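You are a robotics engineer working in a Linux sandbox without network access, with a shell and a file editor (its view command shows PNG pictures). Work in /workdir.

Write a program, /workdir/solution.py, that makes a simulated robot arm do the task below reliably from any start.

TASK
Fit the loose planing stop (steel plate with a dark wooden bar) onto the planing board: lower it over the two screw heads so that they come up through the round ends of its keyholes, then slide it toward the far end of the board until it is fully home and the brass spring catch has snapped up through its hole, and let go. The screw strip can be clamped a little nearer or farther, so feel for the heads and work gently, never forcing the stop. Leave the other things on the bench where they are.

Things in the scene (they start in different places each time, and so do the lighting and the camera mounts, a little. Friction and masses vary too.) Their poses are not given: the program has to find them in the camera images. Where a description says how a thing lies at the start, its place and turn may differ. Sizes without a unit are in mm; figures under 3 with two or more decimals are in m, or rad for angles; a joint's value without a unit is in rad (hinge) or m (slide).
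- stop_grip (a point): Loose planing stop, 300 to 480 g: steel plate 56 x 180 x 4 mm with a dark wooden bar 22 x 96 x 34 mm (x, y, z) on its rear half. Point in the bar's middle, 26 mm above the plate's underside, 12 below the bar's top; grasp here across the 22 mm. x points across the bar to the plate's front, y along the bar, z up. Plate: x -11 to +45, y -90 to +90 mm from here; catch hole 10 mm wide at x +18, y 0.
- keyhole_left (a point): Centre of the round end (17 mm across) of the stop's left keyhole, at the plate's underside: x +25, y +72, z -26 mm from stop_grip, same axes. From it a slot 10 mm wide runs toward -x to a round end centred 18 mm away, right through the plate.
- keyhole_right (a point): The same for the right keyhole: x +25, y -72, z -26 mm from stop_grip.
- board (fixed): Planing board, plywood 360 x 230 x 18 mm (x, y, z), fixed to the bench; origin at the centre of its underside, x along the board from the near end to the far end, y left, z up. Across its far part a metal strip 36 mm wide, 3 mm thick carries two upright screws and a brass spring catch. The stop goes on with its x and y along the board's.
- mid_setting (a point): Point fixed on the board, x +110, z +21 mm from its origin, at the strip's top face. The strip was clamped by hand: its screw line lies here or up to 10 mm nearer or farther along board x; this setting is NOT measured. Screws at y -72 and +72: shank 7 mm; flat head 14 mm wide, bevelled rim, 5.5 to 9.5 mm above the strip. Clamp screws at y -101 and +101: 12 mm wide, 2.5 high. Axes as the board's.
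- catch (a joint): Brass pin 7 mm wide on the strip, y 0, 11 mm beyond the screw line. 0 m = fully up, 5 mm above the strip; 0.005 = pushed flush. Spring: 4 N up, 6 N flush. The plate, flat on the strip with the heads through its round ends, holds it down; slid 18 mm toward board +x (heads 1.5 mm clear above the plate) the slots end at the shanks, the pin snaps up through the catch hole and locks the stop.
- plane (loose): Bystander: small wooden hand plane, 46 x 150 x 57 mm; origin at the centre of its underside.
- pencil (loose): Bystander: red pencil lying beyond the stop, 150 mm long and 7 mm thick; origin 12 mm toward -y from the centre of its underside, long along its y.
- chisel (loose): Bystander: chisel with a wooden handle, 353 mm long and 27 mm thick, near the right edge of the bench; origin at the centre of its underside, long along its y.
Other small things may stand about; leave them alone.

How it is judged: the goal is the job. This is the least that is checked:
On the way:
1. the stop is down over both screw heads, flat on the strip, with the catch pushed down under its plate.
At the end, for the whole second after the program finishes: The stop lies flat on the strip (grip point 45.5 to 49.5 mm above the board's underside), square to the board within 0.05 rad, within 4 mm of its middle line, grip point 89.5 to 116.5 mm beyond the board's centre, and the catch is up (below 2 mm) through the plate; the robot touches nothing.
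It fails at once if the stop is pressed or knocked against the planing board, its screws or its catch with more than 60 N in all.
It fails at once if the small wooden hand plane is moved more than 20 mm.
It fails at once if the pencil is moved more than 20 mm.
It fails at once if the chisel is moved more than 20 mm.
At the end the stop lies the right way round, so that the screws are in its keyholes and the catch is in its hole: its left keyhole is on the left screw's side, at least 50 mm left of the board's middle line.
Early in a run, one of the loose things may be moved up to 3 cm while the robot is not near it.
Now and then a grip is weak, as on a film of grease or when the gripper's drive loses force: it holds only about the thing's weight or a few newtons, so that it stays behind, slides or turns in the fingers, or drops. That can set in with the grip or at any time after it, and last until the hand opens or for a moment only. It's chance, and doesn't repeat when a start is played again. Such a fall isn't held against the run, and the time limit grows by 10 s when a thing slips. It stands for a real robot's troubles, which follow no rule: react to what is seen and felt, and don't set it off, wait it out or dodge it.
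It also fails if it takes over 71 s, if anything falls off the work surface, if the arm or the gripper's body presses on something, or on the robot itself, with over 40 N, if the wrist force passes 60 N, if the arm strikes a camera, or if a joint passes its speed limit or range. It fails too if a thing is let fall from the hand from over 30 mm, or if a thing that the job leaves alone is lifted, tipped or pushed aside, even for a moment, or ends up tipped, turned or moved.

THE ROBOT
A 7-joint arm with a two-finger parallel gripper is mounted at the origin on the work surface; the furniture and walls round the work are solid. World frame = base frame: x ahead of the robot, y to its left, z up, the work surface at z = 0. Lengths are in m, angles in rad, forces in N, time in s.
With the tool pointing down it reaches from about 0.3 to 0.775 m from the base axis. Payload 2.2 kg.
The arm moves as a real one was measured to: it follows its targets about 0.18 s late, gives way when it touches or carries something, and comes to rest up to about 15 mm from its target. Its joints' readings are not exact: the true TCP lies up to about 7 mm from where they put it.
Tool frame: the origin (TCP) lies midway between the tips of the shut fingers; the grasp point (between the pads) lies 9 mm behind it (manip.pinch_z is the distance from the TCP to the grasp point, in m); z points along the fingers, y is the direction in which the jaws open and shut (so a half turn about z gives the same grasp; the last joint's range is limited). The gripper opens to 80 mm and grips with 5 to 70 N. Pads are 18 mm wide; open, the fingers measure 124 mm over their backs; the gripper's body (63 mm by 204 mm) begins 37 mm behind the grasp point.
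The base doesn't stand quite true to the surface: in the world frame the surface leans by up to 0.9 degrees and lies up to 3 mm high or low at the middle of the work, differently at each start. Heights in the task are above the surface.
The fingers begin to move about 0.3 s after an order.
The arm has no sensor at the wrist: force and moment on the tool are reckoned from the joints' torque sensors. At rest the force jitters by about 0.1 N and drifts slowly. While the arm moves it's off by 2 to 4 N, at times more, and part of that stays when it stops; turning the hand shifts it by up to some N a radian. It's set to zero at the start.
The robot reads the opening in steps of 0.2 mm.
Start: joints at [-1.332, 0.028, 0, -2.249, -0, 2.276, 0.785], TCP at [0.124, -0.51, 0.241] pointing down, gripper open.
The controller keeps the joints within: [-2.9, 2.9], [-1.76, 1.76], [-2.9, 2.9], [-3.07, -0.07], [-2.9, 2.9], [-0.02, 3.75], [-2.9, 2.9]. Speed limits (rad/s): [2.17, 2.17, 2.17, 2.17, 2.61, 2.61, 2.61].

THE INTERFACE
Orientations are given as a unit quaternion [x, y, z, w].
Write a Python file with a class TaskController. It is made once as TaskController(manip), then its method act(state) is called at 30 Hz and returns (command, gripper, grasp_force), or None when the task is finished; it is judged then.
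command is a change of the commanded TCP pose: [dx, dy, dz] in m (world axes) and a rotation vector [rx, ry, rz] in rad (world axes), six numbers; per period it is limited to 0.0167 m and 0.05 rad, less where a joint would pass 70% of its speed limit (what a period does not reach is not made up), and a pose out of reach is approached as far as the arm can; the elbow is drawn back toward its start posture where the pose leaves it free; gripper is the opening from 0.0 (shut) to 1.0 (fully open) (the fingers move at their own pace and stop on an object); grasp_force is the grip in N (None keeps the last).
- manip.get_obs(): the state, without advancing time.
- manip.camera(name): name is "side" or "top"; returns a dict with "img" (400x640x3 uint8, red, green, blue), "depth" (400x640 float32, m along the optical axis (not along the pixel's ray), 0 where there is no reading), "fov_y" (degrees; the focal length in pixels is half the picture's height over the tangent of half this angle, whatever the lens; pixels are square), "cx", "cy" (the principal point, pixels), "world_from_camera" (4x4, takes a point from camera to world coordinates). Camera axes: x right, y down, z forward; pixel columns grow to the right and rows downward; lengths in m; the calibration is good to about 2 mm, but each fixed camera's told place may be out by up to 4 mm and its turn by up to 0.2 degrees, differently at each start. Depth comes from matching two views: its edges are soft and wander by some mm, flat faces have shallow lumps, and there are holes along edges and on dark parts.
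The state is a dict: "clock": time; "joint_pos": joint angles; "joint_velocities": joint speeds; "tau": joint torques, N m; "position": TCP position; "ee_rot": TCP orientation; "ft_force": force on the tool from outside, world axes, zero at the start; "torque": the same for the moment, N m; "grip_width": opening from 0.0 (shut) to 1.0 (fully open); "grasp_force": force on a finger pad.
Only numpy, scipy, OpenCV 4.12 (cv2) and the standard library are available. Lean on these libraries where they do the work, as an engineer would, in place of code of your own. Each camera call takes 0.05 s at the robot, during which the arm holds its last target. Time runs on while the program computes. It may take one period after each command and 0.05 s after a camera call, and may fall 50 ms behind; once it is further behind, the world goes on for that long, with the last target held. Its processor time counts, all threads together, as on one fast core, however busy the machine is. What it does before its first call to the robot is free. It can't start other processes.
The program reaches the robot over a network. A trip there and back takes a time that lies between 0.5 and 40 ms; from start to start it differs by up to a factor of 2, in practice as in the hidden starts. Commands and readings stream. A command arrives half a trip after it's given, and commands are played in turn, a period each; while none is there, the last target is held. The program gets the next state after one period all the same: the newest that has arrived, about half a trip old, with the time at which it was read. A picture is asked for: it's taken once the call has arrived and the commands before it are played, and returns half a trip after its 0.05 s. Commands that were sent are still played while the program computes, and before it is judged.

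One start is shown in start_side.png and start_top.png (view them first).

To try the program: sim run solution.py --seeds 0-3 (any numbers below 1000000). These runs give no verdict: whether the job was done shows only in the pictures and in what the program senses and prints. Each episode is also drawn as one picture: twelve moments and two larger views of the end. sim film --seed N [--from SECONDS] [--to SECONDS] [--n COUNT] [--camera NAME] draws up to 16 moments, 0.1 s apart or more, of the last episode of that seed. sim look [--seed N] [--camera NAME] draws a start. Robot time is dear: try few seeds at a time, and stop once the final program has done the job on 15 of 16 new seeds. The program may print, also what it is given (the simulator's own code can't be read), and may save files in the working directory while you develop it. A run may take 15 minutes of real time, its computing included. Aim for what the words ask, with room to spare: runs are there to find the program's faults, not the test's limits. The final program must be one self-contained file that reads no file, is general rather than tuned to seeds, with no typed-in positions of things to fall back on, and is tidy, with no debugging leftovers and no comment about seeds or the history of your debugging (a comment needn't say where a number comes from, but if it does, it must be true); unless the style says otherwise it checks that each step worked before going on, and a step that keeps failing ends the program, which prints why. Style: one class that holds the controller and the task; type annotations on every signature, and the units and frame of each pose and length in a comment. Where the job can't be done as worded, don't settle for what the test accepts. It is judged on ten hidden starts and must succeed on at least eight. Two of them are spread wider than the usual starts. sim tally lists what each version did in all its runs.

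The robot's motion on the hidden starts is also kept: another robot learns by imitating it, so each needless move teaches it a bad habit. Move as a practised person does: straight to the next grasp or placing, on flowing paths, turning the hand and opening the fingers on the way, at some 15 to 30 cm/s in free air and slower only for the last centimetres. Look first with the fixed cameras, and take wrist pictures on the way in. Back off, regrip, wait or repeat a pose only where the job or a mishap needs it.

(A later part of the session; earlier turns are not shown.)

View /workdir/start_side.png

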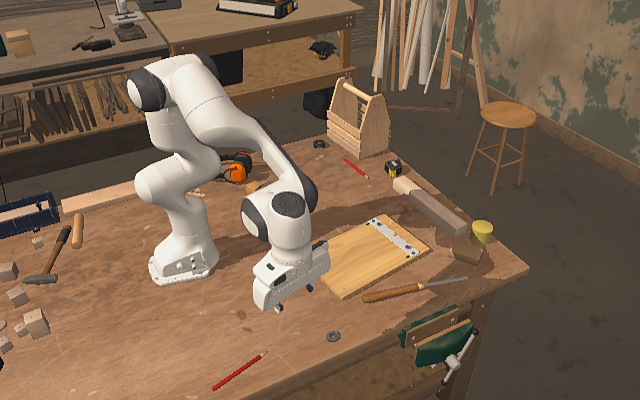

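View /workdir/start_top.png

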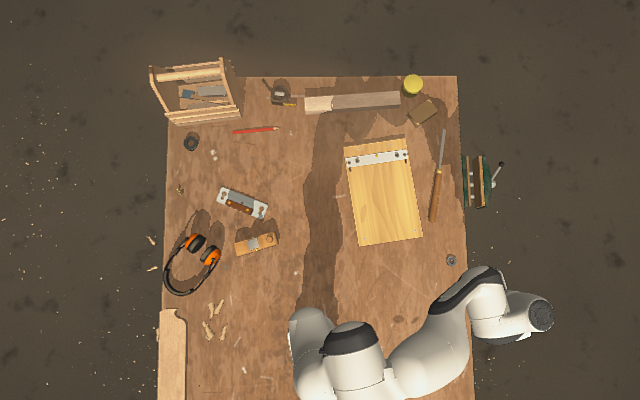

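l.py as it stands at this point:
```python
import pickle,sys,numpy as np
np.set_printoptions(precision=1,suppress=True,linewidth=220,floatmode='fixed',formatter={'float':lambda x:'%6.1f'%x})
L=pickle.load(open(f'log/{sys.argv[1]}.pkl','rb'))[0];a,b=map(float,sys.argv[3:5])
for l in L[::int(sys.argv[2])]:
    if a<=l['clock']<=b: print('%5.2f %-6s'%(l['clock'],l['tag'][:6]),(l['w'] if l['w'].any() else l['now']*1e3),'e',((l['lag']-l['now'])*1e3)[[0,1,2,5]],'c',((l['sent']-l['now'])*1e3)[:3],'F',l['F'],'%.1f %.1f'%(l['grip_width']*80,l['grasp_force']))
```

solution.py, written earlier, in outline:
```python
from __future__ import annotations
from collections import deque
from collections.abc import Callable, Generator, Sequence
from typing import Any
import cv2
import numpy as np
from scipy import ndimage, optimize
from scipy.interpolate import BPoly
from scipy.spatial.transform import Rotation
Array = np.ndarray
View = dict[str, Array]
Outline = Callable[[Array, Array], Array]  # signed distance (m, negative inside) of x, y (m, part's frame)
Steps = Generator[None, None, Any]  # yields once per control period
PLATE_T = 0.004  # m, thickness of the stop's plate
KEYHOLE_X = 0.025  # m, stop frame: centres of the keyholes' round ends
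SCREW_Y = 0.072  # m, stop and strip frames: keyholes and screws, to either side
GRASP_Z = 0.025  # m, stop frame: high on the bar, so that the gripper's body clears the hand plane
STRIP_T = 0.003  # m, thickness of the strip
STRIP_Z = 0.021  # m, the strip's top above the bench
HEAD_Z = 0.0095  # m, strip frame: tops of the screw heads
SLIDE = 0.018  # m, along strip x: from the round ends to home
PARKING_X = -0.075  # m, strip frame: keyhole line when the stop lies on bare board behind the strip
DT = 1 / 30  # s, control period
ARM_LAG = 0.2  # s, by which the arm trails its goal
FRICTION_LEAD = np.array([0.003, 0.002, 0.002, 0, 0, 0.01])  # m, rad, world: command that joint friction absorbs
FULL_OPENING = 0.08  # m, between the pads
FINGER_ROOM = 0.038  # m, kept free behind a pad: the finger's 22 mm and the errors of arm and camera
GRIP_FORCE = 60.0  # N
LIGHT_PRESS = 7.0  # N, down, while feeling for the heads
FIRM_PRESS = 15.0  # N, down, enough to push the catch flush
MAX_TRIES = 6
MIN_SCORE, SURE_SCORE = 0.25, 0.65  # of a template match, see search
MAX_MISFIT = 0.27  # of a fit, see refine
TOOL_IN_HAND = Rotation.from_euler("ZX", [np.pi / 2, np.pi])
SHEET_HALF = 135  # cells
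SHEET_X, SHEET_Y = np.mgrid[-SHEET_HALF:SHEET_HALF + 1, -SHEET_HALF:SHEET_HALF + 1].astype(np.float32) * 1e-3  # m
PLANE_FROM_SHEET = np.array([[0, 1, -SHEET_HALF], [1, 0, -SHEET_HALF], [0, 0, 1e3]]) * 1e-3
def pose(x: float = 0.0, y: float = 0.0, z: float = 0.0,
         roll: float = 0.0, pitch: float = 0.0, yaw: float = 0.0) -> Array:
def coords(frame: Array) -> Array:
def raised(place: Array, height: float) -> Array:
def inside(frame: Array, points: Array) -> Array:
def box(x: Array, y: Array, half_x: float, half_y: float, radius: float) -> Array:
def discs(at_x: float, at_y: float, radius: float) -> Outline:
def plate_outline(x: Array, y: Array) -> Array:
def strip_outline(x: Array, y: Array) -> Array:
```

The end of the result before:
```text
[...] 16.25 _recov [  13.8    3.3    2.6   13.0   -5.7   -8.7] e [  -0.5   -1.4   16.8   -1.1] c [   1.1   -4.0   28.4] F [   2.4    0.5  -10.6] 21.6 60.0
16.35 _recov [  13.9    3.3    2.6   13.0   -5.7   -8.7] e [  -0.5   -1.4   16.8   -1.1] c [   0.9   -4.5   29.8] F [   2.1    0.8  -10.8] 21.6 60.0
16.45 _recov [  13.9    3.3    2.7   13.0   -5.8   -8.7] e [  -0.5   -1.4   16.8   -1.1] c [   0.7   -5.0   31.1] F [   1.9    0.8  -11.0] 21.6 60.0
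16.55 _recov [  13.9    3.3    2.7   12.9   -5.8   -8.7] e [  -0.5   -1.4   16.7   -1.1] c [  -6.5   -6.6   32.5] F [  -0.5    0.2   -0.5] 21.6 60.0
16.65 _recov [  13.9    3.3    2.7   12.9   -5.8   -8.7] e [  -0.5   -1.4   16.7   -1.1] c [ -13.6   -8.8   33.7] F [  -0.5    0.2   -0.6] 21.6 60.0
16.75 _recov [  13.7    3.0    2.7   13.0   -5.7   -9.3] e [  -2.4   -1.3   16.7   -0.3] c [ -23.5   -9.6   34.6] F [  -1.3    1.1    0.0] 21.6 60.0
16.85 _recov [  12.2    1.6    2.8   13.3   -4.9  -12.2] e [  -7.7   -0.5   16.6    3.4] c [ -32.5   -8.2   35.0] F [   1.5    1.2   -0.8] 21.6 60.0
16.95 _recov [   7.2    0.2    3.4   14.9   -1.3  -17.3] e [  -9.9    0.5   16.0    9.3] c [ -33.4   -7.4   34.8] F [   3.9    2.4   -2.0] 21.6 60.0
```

```bash
cd /workdir && python3 - <<'E'
import pickle,numpy as np
np.set_printoptions(precision=1,suppress=True,linewidth=200)
from solution import coords
for n in (24418,25968,26336):
    L,P,N,D=pickle.load(open(f'log/{n}.pkl','rb'))
    print(n,coords(D['strip'])*1e3)
    for t,s,h,st in N: print('%.2f'%t,s,coords(h)*1e3)
E
sim film --seed 2007 --from 9.5 --to 15 --n 6 --camera side; python3 l.py 25968 3 9 21
```

```text
24418 [ 601.9 -205.    21.1    5.9   -1.1   89.9]
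0.17 _pick [ 0.  0.  0. -0.  0.  0.]
5.53 _lift [  0.  -12.1 -25.3   6.6   0.    0. ]
6.16 _carry [  0.  -12.1 -25.3   6.6   0.    0. ]
8.48 _hook_on [ -4.1  -7.6 -25.3   6.6   0.   -0.8]
9.82 _feel_for_holes [ -3.6  -6.9 -26.    6.6   0.   -0.8]
10.45 _seat [ -3.6  -6.9 -26.    6.6   0.   -0.8]
10.92 _slide_home [ -3.6  -6.9 -26.    6.6   0.   -0.8]
15.45 _recover [ -3.6  -6.9 -28.8   6.6   0.   -0.8]
17.18 _release [ -3.6  -6.9 -28.8   6.6   0.   -0.8]
18.31 _find_again [ -3.6  -6.9 -28.8   6.6   0.   -0.8]
20.74 _pick [ -3.6  -6.9 -28.8   6.6   0.   -0.8]
24.46 _lift [  0.   -0.1 -25.9  -4.2   0.    0. ]
25.69 _carry [  0.   -0.1 -25.9  -4.2   0.    0. ]
25.79 _recover [  0.   -0.1 -25.9  -4.2   0.    0. ]
25.89 _release [  0.   -0.1 -25.9  -4.2   0.    0. ]
26.99 _find_again [  0.   -0.1 -25.9  -4.2   0.    0. ]
29.42 _pick [  0.   -0.1 -25.9  -4.2   0.    0. ]
33.15 _lift [  0.    0.5 -26.3  -4.2   0.    0. ]
34.35 _carry [  0.    0.5 -26.3  -4.2   0.    0. ]
35.27 _hook_on [ -1.8   4.9 -26.3  -4.2   0.   -1.2]
36.67 _feel_for_holes [ -2.    4.7 -26.   -4.2   0.   -1.2]
37.54 _seat [ -2.    4.7 -26.   -4.2   0.   -1.2]
37.98 _slide_home [ -2.    4.7 -26.   -4.2   0.   -1.2]
40.27 _release [ -2.    4.7 -26.   -4.2   0.   -1.2]
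25968 [ 550.4 -197.1   16.8    7.9   11.1  -45. ]
0.14 _pick [ 0.  0.  0. -0.  0.  0.]
5.47 _lift [  0.  -26.8 -25.2   6.3   0.    0. ]
6.04 _carry [  0.  -26.8 -25.2   6.3   0.    0. ]
8.22 _hook_on [ -4.4 -26.8 -25.2   6.3   0.    8.2]
9.59 _feel_for_holes [ -4.  -26.  -25.9   6.3   0.    8.2]
10.32 _seat [ -4.  -26.  -25.9   6.3   0.    8.2]
16.66 _slide_home [ -4.  -26.  -25.9   6.3   0.    8.2]
18.36 _release [ -4.  -26.  -25.5   6.3   0.    8.2]
26336 [ 666.1 -226.6   19.7   10.8  -10.8 -161.3]
0.16 _pick [ 0.  0.  0. -0.  0.  0.]
5.38 _lift [  0.  -27.4 -25.    8.    0.    0. ]
5.98 _carry [  0.  -27.4 -25.    8.    0.    0. ]
8.37 _hook_on [ -2.6 -24.9 -25.    8.    0.   -0.3]
9.53 _feel_for_holes [ -1.9 -23.4 -26.2   8.    0.   -0.3]
10.43 _seat [ -1.9 -23.4 -26.2   8.    0.   -0.3]
11.23 _slide_home [ -1.9 -23.4 -26.2   8.    0.   -0.3]
13.37 _release [ -1.9 -23.4 -24.5   8.    0.   -0.3]
picture: /workdir/pics/part_26_2007.png
 9.06 _hook_ [ -10.3   -0.0   14.6   -1.5   -0.3   13.9] e [   0.6    0.2    2.2  -13.8] c [  10.4   -1.6   -3.4] F [   1.0   -1.1    1.0] 21.8 58.2
 9.16 _hook_ [  -8.6   -0.0   11.4   -1.2    1.6   11.8] e [  -0.1    0.2    3.1  -11.8] c [   8.1   -1.4   -3.3] F [   1.0    0.2    1.2] 21.8 58.1
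 9.26 _hook_ [  -7.4   -0.2   10.8   -1.4    1.0    8.4] e [  -1.4    0.4    5.1   -8.4] c [   5.9   -1.1   -5.6] F [  -1.3    0.3    1.4] 21.8 58.1
 9.36 _hook_ [  -7.1   -0.2   10.6   -1.4    0.9    6.1] e [  -1.7    0.4    1.7   -6.2] c [   5.5   -1.1   -8.4] F [  -0.1    0.8    1.8] 21.8 58.2
 9.46 _hook_ [  -7.2   -0.2   10.4   -1.1    1.1    5.5] e [  -1.7    0.3    0.4   -5.5] c [   4.9   -1.0  -10.3] F [  -0.7    2.5    3.7] 21.8 58.2
 9.56 _hook_ [  -7.1   -0.2   10.3   -0.6    0.4    4.3] e [  -1.8    0.3    0.4   -4.4] c [   4.0   -0.9  -11.8] F [  -1.1    2.7    5.1] 21.8 58.3
 9.66 _feel_ [  -6.3    0.5    9.4   -0.3   -1.2    3.0] e [  -2.1    0.4    0.2   -3.0] c [   4.1   -1.3  -12.7] F [  -0.3    2.6    5.5] 21.8 58.3
 9.76 _feel_ [  -6.1    0.4    9.4   -0.0   -2.6    1.9] e [  -2.3    0.5    0.2   -1.8] c [   4.3   -1.2  -13.3] F [   0.2    1.8    6.6] 21.8 58.3
 9.86 _feel_ [  -6.0    0.4    9.3    0.4   -3.3    1.0] e [  -1.6    0.0    0.2   -1.0] c [   5.9   -1.8  -13.1] F [   0.8    1.1    7.5] 21.8 58.3
 9.96 _feel_ [  -5.8    0.4    9.3    0.9   -3.7    0.1] e [  -0.7   -0.3    0.1   -0.0] c [   7.2   -1.7  -12.9] F [   0.3    0.7    7.3] 21.8 58.3
10.06 _feel_ [  -4.9    0.1    9.2    1.0   -4.7   -1.1] e [  -0.1   -0.1    0.1    1.1] c [   7.5   -1.3  -12.7] F [   0.9    0.1    5.9] 21.8 58.3
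10.16 _feel_ [  -3.4   -0.3    8.9    1.0   -6.0   -1.6] e [  -0.2    0.3    0.5    1.6] c [   7.2   -0.6  -12.6] F [   1.3   -1.4    4.6] 21.8 58.4
10.26 _feel_ [  -1.9   -1.0    7.2    1.0   -5.8   -2.2] e [  -0.3    1.0    2.1    2.2] c [   7.3    0.8  -12.3] F [   0.9   -1.3    5.8] 21.8 58.4
10.36 _seat  [  -0.7   -1.2    6.5    1.7   -6.4   -2.9] e [  -0.5   -0.0   -0.1    2.9] c [  -1.5   -0.0  -13.6] F [  -0.4   -1.2    7.9] 21.8 58.4
10.46 _seat  [   0.2   -0.8    6.2    2.2   -7.2   -3.6] e [  -1.4   -0.3    0.2    3.7] c [  -2.8   -0.6  -16.3] F [   1.9   -2.0    7.0] 21.8 58.2
10.56 _seat  [   0.1   -0.9    5.9    3.1   -6.9   -4.5] e [  -1.3   -0.3    0.5    4.6] c [  -2.9   -0.6  -19.0] F [   1.9   -1.3    8.2] 21.8 58.3
10.66 _seat  [   0.0   -0.8    5.7    3.9   -6.9   -4.9] e [  -1.3   -0.3    0.7    5.0] c [  -3.3   -0.7  -21.9] F [   1.7   -1.7   10.0] 21.8 58.3
10.76 _seat  [   0.0   -0.8    5.6    4.5   -7.0   -5.2] e [  -1.3   -0.3    0.2    5.3] c [  -3.7   -0.8  -24.2] F [   0.8   -1.5   11.9] 21.8 58.4
10.86 _seat  [  -0.0   -0.8    5.5    5.0   -6.9   -5.4] e [  -1.3   -0.3    0.2    5.5] c [  -4.1   -0.9  -25.4] F [   0.3   -1.0   13.6] 21.8 58.4
10.96 _seat  [  -0.0   -0.8    5.4    5.3   -7.0   -5.6] e [  -1.3   -0.3    0.2    5.7] c [  -4.6   -1.0  -25.8] F [   0.2   -0.4   14.5] 21.8 58.4
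11.06 _seat  [   0.0   -0.8    5.4    5.6   -7.0   -5.7] e [  -1.3   -0.3    0.1    5.8] c [  -5.1   -1.1  -25.8] F [  -0.3   -0.2   15.1] 21.8 58.4
11.16 _seat  [   0.0   -0.8    5.4    5.9   -7.1   -5.8] e [  -1.3   -0.3    0.1    5.9] c [  -5.5   -1.2  -25.7] F [  -0.5   -0.2   15.0] 21.8 58.4
11.26 _seat  [   0.0   -0.8    5.4    6.1   -7.1   -5.9] e [  -1.3   -0.3    0.0    6.0] c [  -6.0   -1.3  -25.7] F [  -0.4   -0.1   15.1] 21.8 58.4
11.36 _seat  [  -0.0   -0.8    5.4    6.3   -7.1   -6.0] e [  -1.3   -0.3    0.0    6.1] c [  -6.4   -1.4  -25.6] F [  -0.4   -0.1   15.1] 21.8 58.4
11.46 _seat  [   0.0   -0.8    5.4    6.3   -7.2   -5.9] e [  -1.3   -0.3    0.0    6.0] c [  -6.8   -1.5  -25.5] F [  -0.6   -0.2   15.1] 21.8 58.4
11.56 _seat  [   0.0   -0.8    5.4    6.0   -7.1   -5.0] e [  -1.3   -0.3    0.0    5.1] c [  -7.2   -1.6  -25.3] F [  -0.1   -0.1   15.3] 21.8 58.4
11.66 _seat  [   0.0   -0.8    5.4    5.7   -6.9   -3.9] e [  -1.3   -0.2   -0.0    4.0] c [  -7.7   -1.6  -25.3] F [   0.1   -0.3   14.8] 21.8 58.3
11.76 _seat  [   0.1   -0.8    5.4    5.3   -6.7   -2.8] e [  -1.3   -0.2   -0.0    2.9] c [  -8.9   -1.4  -22.7] F [   0.6   -0.5   14.5] 21.8 58.3
11.86 _seat  [   0.1   -0.8    5.4    5.1   -5.8   -1.7] e [  -1.3   -0.2   -0.0    1.8] c [ -10.6   -1.1  -18.7] F [   1.4   -0.2   13.6] 21.8 58.3
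11.96 _seat  [   0.1   -0.8    5.5    5.1   -4.7   -0.9] e [  -1.4   -0.1   -0.1    1.0] c [ -12.5   -0.7  -15.3] F [   2.4   -0.7   12.3] 21.8 58.3
12.06 _seat  [   0.1   -0.9    5.5    5.1   -3.6   -0.3] e [  -1.9    0.1   -0.2    0.4] c [ -14.4   -0.3  -12.8] F [   2.9   -1.6   11.0] 21.8 58.2
12.16 _seat  [   0.0   -0.9    5.6    5.1   -2.9    0.3] e [  -2.3    0.2   -0.1   -0.2] c [ -15.4   -0.1  -10.5] F [   3.5   -2.0   10.6] 21.8 58.2
12.26 _seat  [  -0.0   -0.9    5.6    5.0   -2.6    0.7] e [  -2.7    0.4   -0.1   -0.7] c [ -16.5    0.2   -8.4] F [   3.7   -2.4   10.0] 21.8 58.2
12.36 _seat  [  -0.2   -1.0    5.7    4.9   -1.7    1.3] e [  -2.8    0.5   -0.2   -1.2] c [ -17.0    0.5   -7.2] F [   5.2   -2.7    8.4] 21.8 58.2
12.46 _seat  [  -0.8   -1.1    5.9    5.2    0.9    1.7] e [  -2.2    0.7   -0.5   -1.6] c [ -16.7    0.9   -6.5] F [   3.5   -0.9    8.2] 21.8 58.3
12.56 _seat  [  -2.2   -1.3    6.2    6.5    6.7    1.9] e [  -1.0    0.8   -0.8   -1.8] c [ -15.1    1.4   -6.5] F [   1.9    0.7    7.5] 21.8 58.3
12.66 _seat  [  -3.0   -1.4    6.3    7.6    9.7    1.4] e [  -0.3    0.9   -0.7   -1.4] c [ -14.2    2.1   -6.8] F [   2.9   -0.2    6.7] 21.8 58.3
12.76 _seat  [  -3.0   -1.4    6.3    8.1    9.6    1.3] e [  -0.3    0.9   -0.3   -1.2] c [ -13.6    2.8   -6.7] F [   3.0   -0.4    7.1] 21.8 58.3
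12.86 _seat  [  -2.9   -1.3    6.3    7.8    9.7    3.4] e [  -0.2    0.9   -0.0   -1.1] c [ -12.6    3.7   -7.0] F [   3.6   -0.9    6.0] 21.8 58.2
12.96 _seat  [  -2.9   -1.3    6.3    7.4    9.9    5.8] e [   0.2    1.1   -0.0    3.3] c [ -11.5    4.6   -7.6] F [   3.5   -1.3    6.1] 21.8 58.2
13.06 _seat  [  -2.8   -1.2    6.3    7.0   10.1    8.4] e [   0.5    1.3   -0.0    7.6] c [ -10.4    5.5   -8.2] F [   3.2   -1.6    5.6] 21.8 58.2
13.16 _seat  [  -2.7   -1.1    6.3    6.3   10.3   11.5] e [   0.8    1.4    0.0   11.3] c [  -9.2    6.0   -8.8] F [   2.3   -2.8    6.6] 21.8 58.2
13.26 _seat  [  -2.5   -0.8    6.3    5.9   10.5   16.7] e [   1.1    1.3   -0.0   12.8] c [  -8.6    6.2   -8.6] F [   2.6   -3.4    7.7] 21.8 58.3
13.36 _seat  [  -2.1   -0.3    6.4    5.9   10.0   24.8] e [   1.2    1.2   -0.0   11.6] c [  -8.4    6.3   -8.3] F [   1.2   -2.9    7.6] 21.8 58.3
13.46 _seat  [  -1.7    0.1    6.4    6.5    9.2   30.8] e [   1.2    1.1   -0.1    9.2] c [  -8.4    6.3   -7.8] F [   1.7   -2.6    8.3] 21.8 58.3
13.56 _seat  [  -1.3    0.6    6.4    7.1    8.5   35.7] e [   0.9    0.7   -0.1    4.4] c [  -8.4    6.0   -7.1] F [   0.5   -3.6    7.7] 21.8 58.2
13.66 _seat  [  -1.2    0.7    6.5    7.4    8.0   37.3] e [   0.9    0.7   -0.1    2.8] c [  -8.1    6.4   -6.8] F [   0.8   -3.4    7.5] 21.8 58.2
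13.76 _seat  [  -1.1    0.7    6.5    7.7    7.6   38.3] e [   0.8    0.7   -0.1    1.8] c [  -7.7    6.4   -6.6] F [   1.0   -3.6    7.3] 21.8 58.2
13.86 _seat  [  -1.0    0.7    6.5    7.8    7.0   39.1] e [   0.7    0.8   -0.0    1.0] c [  -7.0    6.2   -6.5] F [   0.1   -3.0    7.4] 21.8 58.2
13.96 _seat  [  -1.0    0.6    6.5    7.6    6.5   39.0] e [   0.8    0.7    0.0   -1.2] c [  -6.3    5.8   -6.0] F [  -0.4   -2.5    8.0] 21.8 58.2
14.06 _seat  [  -1.0    0.6    6.5    7.5    6.2   39.0] e [   0.9    0.6    0.0   -8.1] c [  -5.5    5.5   -5.4] F [  -0.5   -2.5    7.9] 21.8 58.3
14.16 _seat  [  -0.9    0.5    6.5    7.5    6.1   39.0] e [   1.1    0.4   -0.0  -14.8] c [  -4.6    5.0   -5.0] F [  -0.7   -2.3    7.6] 21.8 58.3
14.26 _seat  [  -0.9    0.5    6.6    7.4    5.7   36.5] e [   1.2    0.2   -0.0  -19.2] c [  -3.9    4.6   -4.7] F [  -0.1   -2.0    6.7] 21.8 58.4
14.36 _seat  [  -0.8    0.4    6.7    7.3    4.8   29.5] e [   1.1   -0.1   -0.1  -19.0] c [  -3.4    3.7   -5.1] F [   0.2   -0.5    6.3] 21.8 58.4
14.46 _seat  [  -0.9    0.5    6.7    7.4    4.5   20.7] e [   1.2   -0.5   -0.1  -17.0] c [  -2.6    2.6   -5.8] F [   1.1    0.1    6.0] 21.8 58.4
14.56 _seat  [  -1.1    0.4    6.7    7.4    4.1   11.9] e [   1.2   -0.9   -0.1  -15.0] c [  -1.9    1.6   -6.2] F [   0.7    1.3    6.6] 21.8 58.4
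14.66 _seat  [  -1.1    0.3    6.8    7.3    3.4    2.6] e [   1.2   -1.1   -0.1  -12.6] c [  -1.2    0.6   -6.6] F [  -0.3    1.5    6.6] 21.8 58.4
14.76 _seat  [  -1.2    0.1    6.9    7.2    2.8   -6.9] e [   1.3   -1.3   -0.1   -9.9] c [  -0.6   -0.4   -7.0] F [   0.6    1.2    5.8] 21.8 58.3
14.86 _seat  [  -1.5   -0.1    6.8    7.2    2.8  -15.9] e [   1.5   -1.5   -0.0   -7.7] c [   0.2   -1.5   -8.3] F [  -0.1    1.6    6.0] 21.8 58.3
14.96 _seat  [  -1.6   -0.3    6.7    7.0    2.2  -24.2] e [   1.6   -1.7    0.2   -6.2] c [   0.6   -2.1   -8.9] F [   0.3    0.5    6.4] 21.8 58.3
15.06 _seat  [  -1.5   -0.6    6.4    6.7    0.5  -31.8] e [   1.5   -1.8    0.5   -5.4] c [   0.7   -2.6   -8.3] F [  -0.2    1.4    7.4] 21.8 58.3
15.16 _seat  [  -1.4   -0.7    6.1    6.4   -0.8  -36.6] e [   1.3   -1.8    0.7   -3.3] c [   0.9   -3.2   -7.3] F [  -1.3    1.4    8.1] 21.8 58.3
15.26 _seat  [  -1.2   -1.1    5.8    5.8   -2.5  -41.4] e [   1.1   -1.6    0.8    1.4] c [   0.8   -3.2   -7.4] F [   2.3    0.7    5.2] 21.8 58.1
15.36 _seat  [  -0.9   -1.4    5.6    5.3   -4.4  -43.3] e [   0.8   -1.3    0.7    3.4] c [   0.9   -3.4   -7.5] F [   1.9    0.8    6.5] 21.8 58.2
15.46 _seat  [  -0.9   -1.4    5.5    5.3   -4.3  -43.4] e [   0.8   -1.3    0.5    3.4] c [   1.4   -3.5   -7.8] F [   2.3    0.8    6.4] 21.8 58.2
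15.56 _seat  [  -0.9   -1.5    5.5    5.3   -4.3  -43.4] e [   0.9   -1.3    0.1    3.5] c [   1.9   -3.5   -8.1] F [   2.5    0.8    6.6] 21.8 58.2
15.66 _seat  [  -0.9   -1.5    5.5    5.3   -4.3  -43.4] e [   0.9   -1.2    0.0    5.7] c [   2.4   -3.3   -8.2] F [   2.1    1.2    7.0] 21.8 58.2
15.76 _seat  [  -0.8   -1.5    5.4    5.3   -4.3  -43.4] e [   1.0   -1.0    0.1   12.5] c [   2.8   -3.0   -8.3] F [   2.1    1.0    7.0] 21.8 58.1
15.86 _seat  [  -0.5   -1.4    4.6    5.6   -3.8  -42.8] e [   0.8   -0.9    0.9   18.8] c [   2.7   -2.9   -8.4] F [   3.4   -0.3    5.2] 21.8 58.0
15.96 _seat  [   0.3   -1.4    3.8    5.6   -3.5  -36.5] e [   0.4   -0.5    1.7   19.3] c [   2.2   -2.1   -8.7] F [   1.9   -1.3    3.9] 21.8 58.0
16.06 _seat  [   0.9   -1.4    3.3    5.7   -3.3  -27.1] e [  -0.1    0.1    0.1   16.7] c [  -0.3    0.2  -10.9] F [   2.8   -2.3    4.4] 21.8 58.0
16.16 _seat  [   1.3   -1.3    2.9    5.9   -3.0  -19.4] e [  -0.3    0.1    0.6   15.9] c [  -0.6    0.2  -13.4] F [   2.2   -2.1    4.8] 21.8 58.0
16.26 _seat  [   1.5   -1.1    2.3    5.8   -3.4  -14.8] e [  -0.4    0.0    1.2   14.9] c [  -0.8    0.1  -15.8] F [   2.1   -3.1    5.3] 21.8 57.9
16.36 _seat  [   1.7   -0.9    1.3    5.5   -3.9   -9.4] e [  -0.4   -0.1    1.8    9.5] c [  -1.0   -0.1  -17.9] F [   2.3   -1.7    6.2] 21.8 58.0
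16.46 _seat  [   1.4   -0.5   -0.3    5.1   -2.5   -2.5] e [  -0.0   -0.4    2.8    2.6] c [  -0.3   -0.9  -19.3] F [  -1.2   -1.1   11.3] 21.8 58.1
16.56 _seat  [   1.5   -0.5   -0.4    4.4   -2.5   -0.7] e [  -0.0   -0.4    2.1    0.8] c [  -0.5   -0.8  -21.6] F [  -2.5   -0.1   11.1] 21.8 58.1
16.66 _slide [   1.5   -0.5   -0.0    4.4   -2.4   -0.5] e [   0.0    0.0    0.0    0.6] c [   1.7   -0.1  -23.8] F [  -3.0   -0.0   12.2] 21.8 58.1
16.76 _slide [   1.5   -0.5   -0.1    4.2   -2.3    0.1] e [   0.0    0.0    0.1   -0.1] c [   6.7   -0.3  -25.1] F [  -3.2   -0.2   13.5] 21.8 58.1
16.86 _slide [   2.0   -0.5   -0.1    3.9   -2.7    0.9] e [  -0.4    0.0    0.1   -0.8] c [   8.5   -0.6  -25.9] F [  -4.4    0.5   13.6] 21.8 58.1
16.96 _slide [   4.3   -0.5   -0.0    3.4   -5.2    2.2] e [  -0.0    0.1    0.1   -2.2] c [  10.0   -0.7  -26.2] F [  -3.2    2.1   14.5] 21.8 58.1
17.06 _slide [   7.4   -0.6    0.1    2.9   -8.4    3.5] e [   0.0    0.2    0.1   -3.4] c [   9.9   -0.7  -26.7] F [  -4.5    2.4   15.0] 21.8 58.0
17.16 _slide [  10.4   -0.7    0.1    3.2   -8.3    4.8] e [   0.1    0.3    0.0   -4.7] c [  10.1   -0.5  -26.1] F [  -4.5    0.8   16.5] 21.8 58.0
17.26 _slide [  13.4   -0.9    0.1    3.8   -7.1    6.0] e [   0.1    0.6    0.1   -5.9] c [  10.0   -0.1  -25.8] F [  -4.4    0.8   14.5] 21.8 58.1
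17.36 _slide [  17.3   -1.1    0.1    3.9   -8.6    7.4] e [  -0.8    0.9    0.1   -7.3] c [   7.8    0.2  -27.0] F [  -2.0    0.4   15.1] 21.8 58.1
17.46 _slide [  18.4   -0.9    0.0    6.1   -2.0    7.9] e [   1.0    0.7   -0.1   -7.9] c [  12.8   -0.1  -25.8] F [  -6.0    1.9   17.4] 21.8 57.6
17.56 _slide [  18.5   -0.9    0.1    7.8    4.1    7.9] e [  -0.2    0.0   -0.1   -7.9] c [  -5.5    0.6  -22.9] F [  -8.1    1.9   17.3] 21.8 57.5
17.66 _slide [  21.0   -0.7   -0.2    8.0    3.4    9.9] e [  -2.6   -0.1    0.2   -9.8] c [ -16.6    1.6  -18.6] F [  -4.4   -0.1   18.7] 21.6 59.9
17.76 _slide [  21.3   -0.7   -0.2    7.8    2.9   10.2] e [  -3.5   -0.0    0.3  -10.1] c [ -23.5    2.8  -14.5] F [  -3.6    0.8   17.1] 21.6 59.9
17.86 _slide [  21.2   -0.7   -0.2    7.4    1.8   10.2] e [  -8.7    0.4    0.2  -10.1] c [ -31.8    3.9  -10.5] F [  -0.6   -0.3   14.8] 21.6 59.9
17.96 _slide [  20.6   -0.5   -0.1    5.7   -4.2   10.6] e [ -13.9    0.7    0.1  -10.5] c [ -32.8    4.0   -6.5] F [   2.0   -0.4   13.6] 21.6 59.9
18.06 _slide [  18.3    0.1    0.1    4.3   -7.2   13.5] e [ -16.3    0.4   -0.0  -13.4] c [ -31.9    3.4   -5.5] F [   7.9   -3.0    4.7] 21.6 59.9
18.16 _slide [  18.3    0.1    0.2    2.9  -11.5   15.9] e [   0.0    0.0    0.0  -15.8] c [ -16.5    1.8   -6.5] F [  10.0   -2.4    4.7] 21.6 59.9
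18.26 _slide [  18.2    0.2    0.2    2.4  -12.5   17.4] e [   0.1   -0.0    0.0  -17.3] c [   7.0   -0.8   -7.3] F [  10.5   -2.8    6.5] 21.6 59.9
18.36 _relea [ 549.3 -171.3   46.8    4.0    1.7  -34.6] e [   0.0    0.0    0.0    0.0] c [   0.0    0.0    0.0] F [   2.2   -1.4    5.8] 21.6 59.9
18.46 _relea [ 549.9 -171.4   47.0    8.8   16.8  -34.4] e [  -0.6    0.1   -0.2   -0.2] c [  -1.3    0.2   -0.5] F [   1.6   -1.1    6.3] 21.6 59.9
18.56 _relea [ 550.1 -171.5   47.6    9.3   18.3  -33.8] e [  -0.8    0.1   -0.7   -0.8] c [  -1.7    0.3   -1.4] F [   1.5   -1.8    4.5] 21.6 59.8
18.66 _relea [ 550.1 -171.5   47.6    9.3   18.3  -33.5] e [  -0.8    0.2   -0.7   -1.1] c [  -2.0    0.4   -1.6] F [   1.3   -2.0    4.2] 21.6 59.8
18.76 _relea [ 550.0 -171.2   47.4    9.6   18.6  -31.6] e [  -0.7   -0.1   -0.6   -3.0] c [  -1.9   -0.4   -1.4] F [   1.4   -2.0    2.9] 25.0 0.0
18.86 _relea [ 550.3 -170.7   47.4    9.7   17.5  -29.8] e [   0.0    0.0    0.0    0.0] c [  -0.0    0.0    1.7] F [   1.3   -1.6    2.4] 33.7 0.0
18.96 _relea [ 550.7 -170.7   47.3    8.5   13.4  -29.6] e [  -0.4    0.0    0.1   -0.2] c [  -0.8    0.0    8.9] F [   1.8   -0.2    2.2] 36.6 0.0
19.06 _relea [ 550.2 -170.0   47.2    9.9   16.3  -26.2] e [   0.1   -0.7    0.2   -3.6] c [   0.2   -1.5   21.1] F [   1.1    0.5    3.1] 36.9 0.0
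19.16 _relea [ 550.2 -169.5   48.8   10.8   17.9  -25.6] e [   0.1   -1.2    2.7   -4.2] c [  -0.3   -2.0   36.9] F [   1.1    0.1    0.5] 37.1 0.0
19.26 _relea [ 551.3 -169.8   55.6   10.6   17.2  -25.5] e [  -1.0   -0.9    5.8   -4.3] c [  -2.3   -1.4   42.0] F [   2.1    0.1    1.9] 37.1 0.0
19.36 _relea [ 552.8 -170.3   68.8   10.6   16.9  -25.4] e [  -2.6   -0.4    7.5   -4.4] c [  -4.9   -0.7   35.2] F [   1.0    0.4    1.0] 37.1 0.0
19.46 _relea [ 554.4 -170.7   84.7   10.4   15.7  -25.2] e [  -4.2    0.1    3.1   -4.6] c [  -7.5   -0.0   20.3] F [   0.3   -0.1    2.4] 37.1 0.0
19.56 _relea [ 555.5 -171.1   97.8    9.9   14.0  -25.1] e [  -5.3    0.4   -2.1   -4.7] c [  -9.2    0.4    7.8] F [   1.1   -0.2    1.7] 37.1 0.0
19.66 _relea [ 555.5 -171.0  104.3   10.0   14.2  -25.0] e [  -5.2    0.3   -3.2   -4.8] c [  -9.1    0.2    4.1] F [  -0.0   -1.2    2.6] 37.1 0.0
19.76 _relea [ 554.6 -170.7  105.5   10.6   15.9  -25.0] e [  -4.3    0.1   -0.6   -4.8] c [  -8.4   -0.3    5.3] F [  -0.9    0.5    2.6] 37.1 0.0
19.86 _relea [ 553.9 -170.5  105.0   11.0   17.4  -25.0] e [  -3.7   -0.1    2.4   -4.8] c [  -8.8   -0.5    7.4] F [   0.4    0.0    3.6] 37.1 0.0
```

View /workdir/pics/part_26_2007.png

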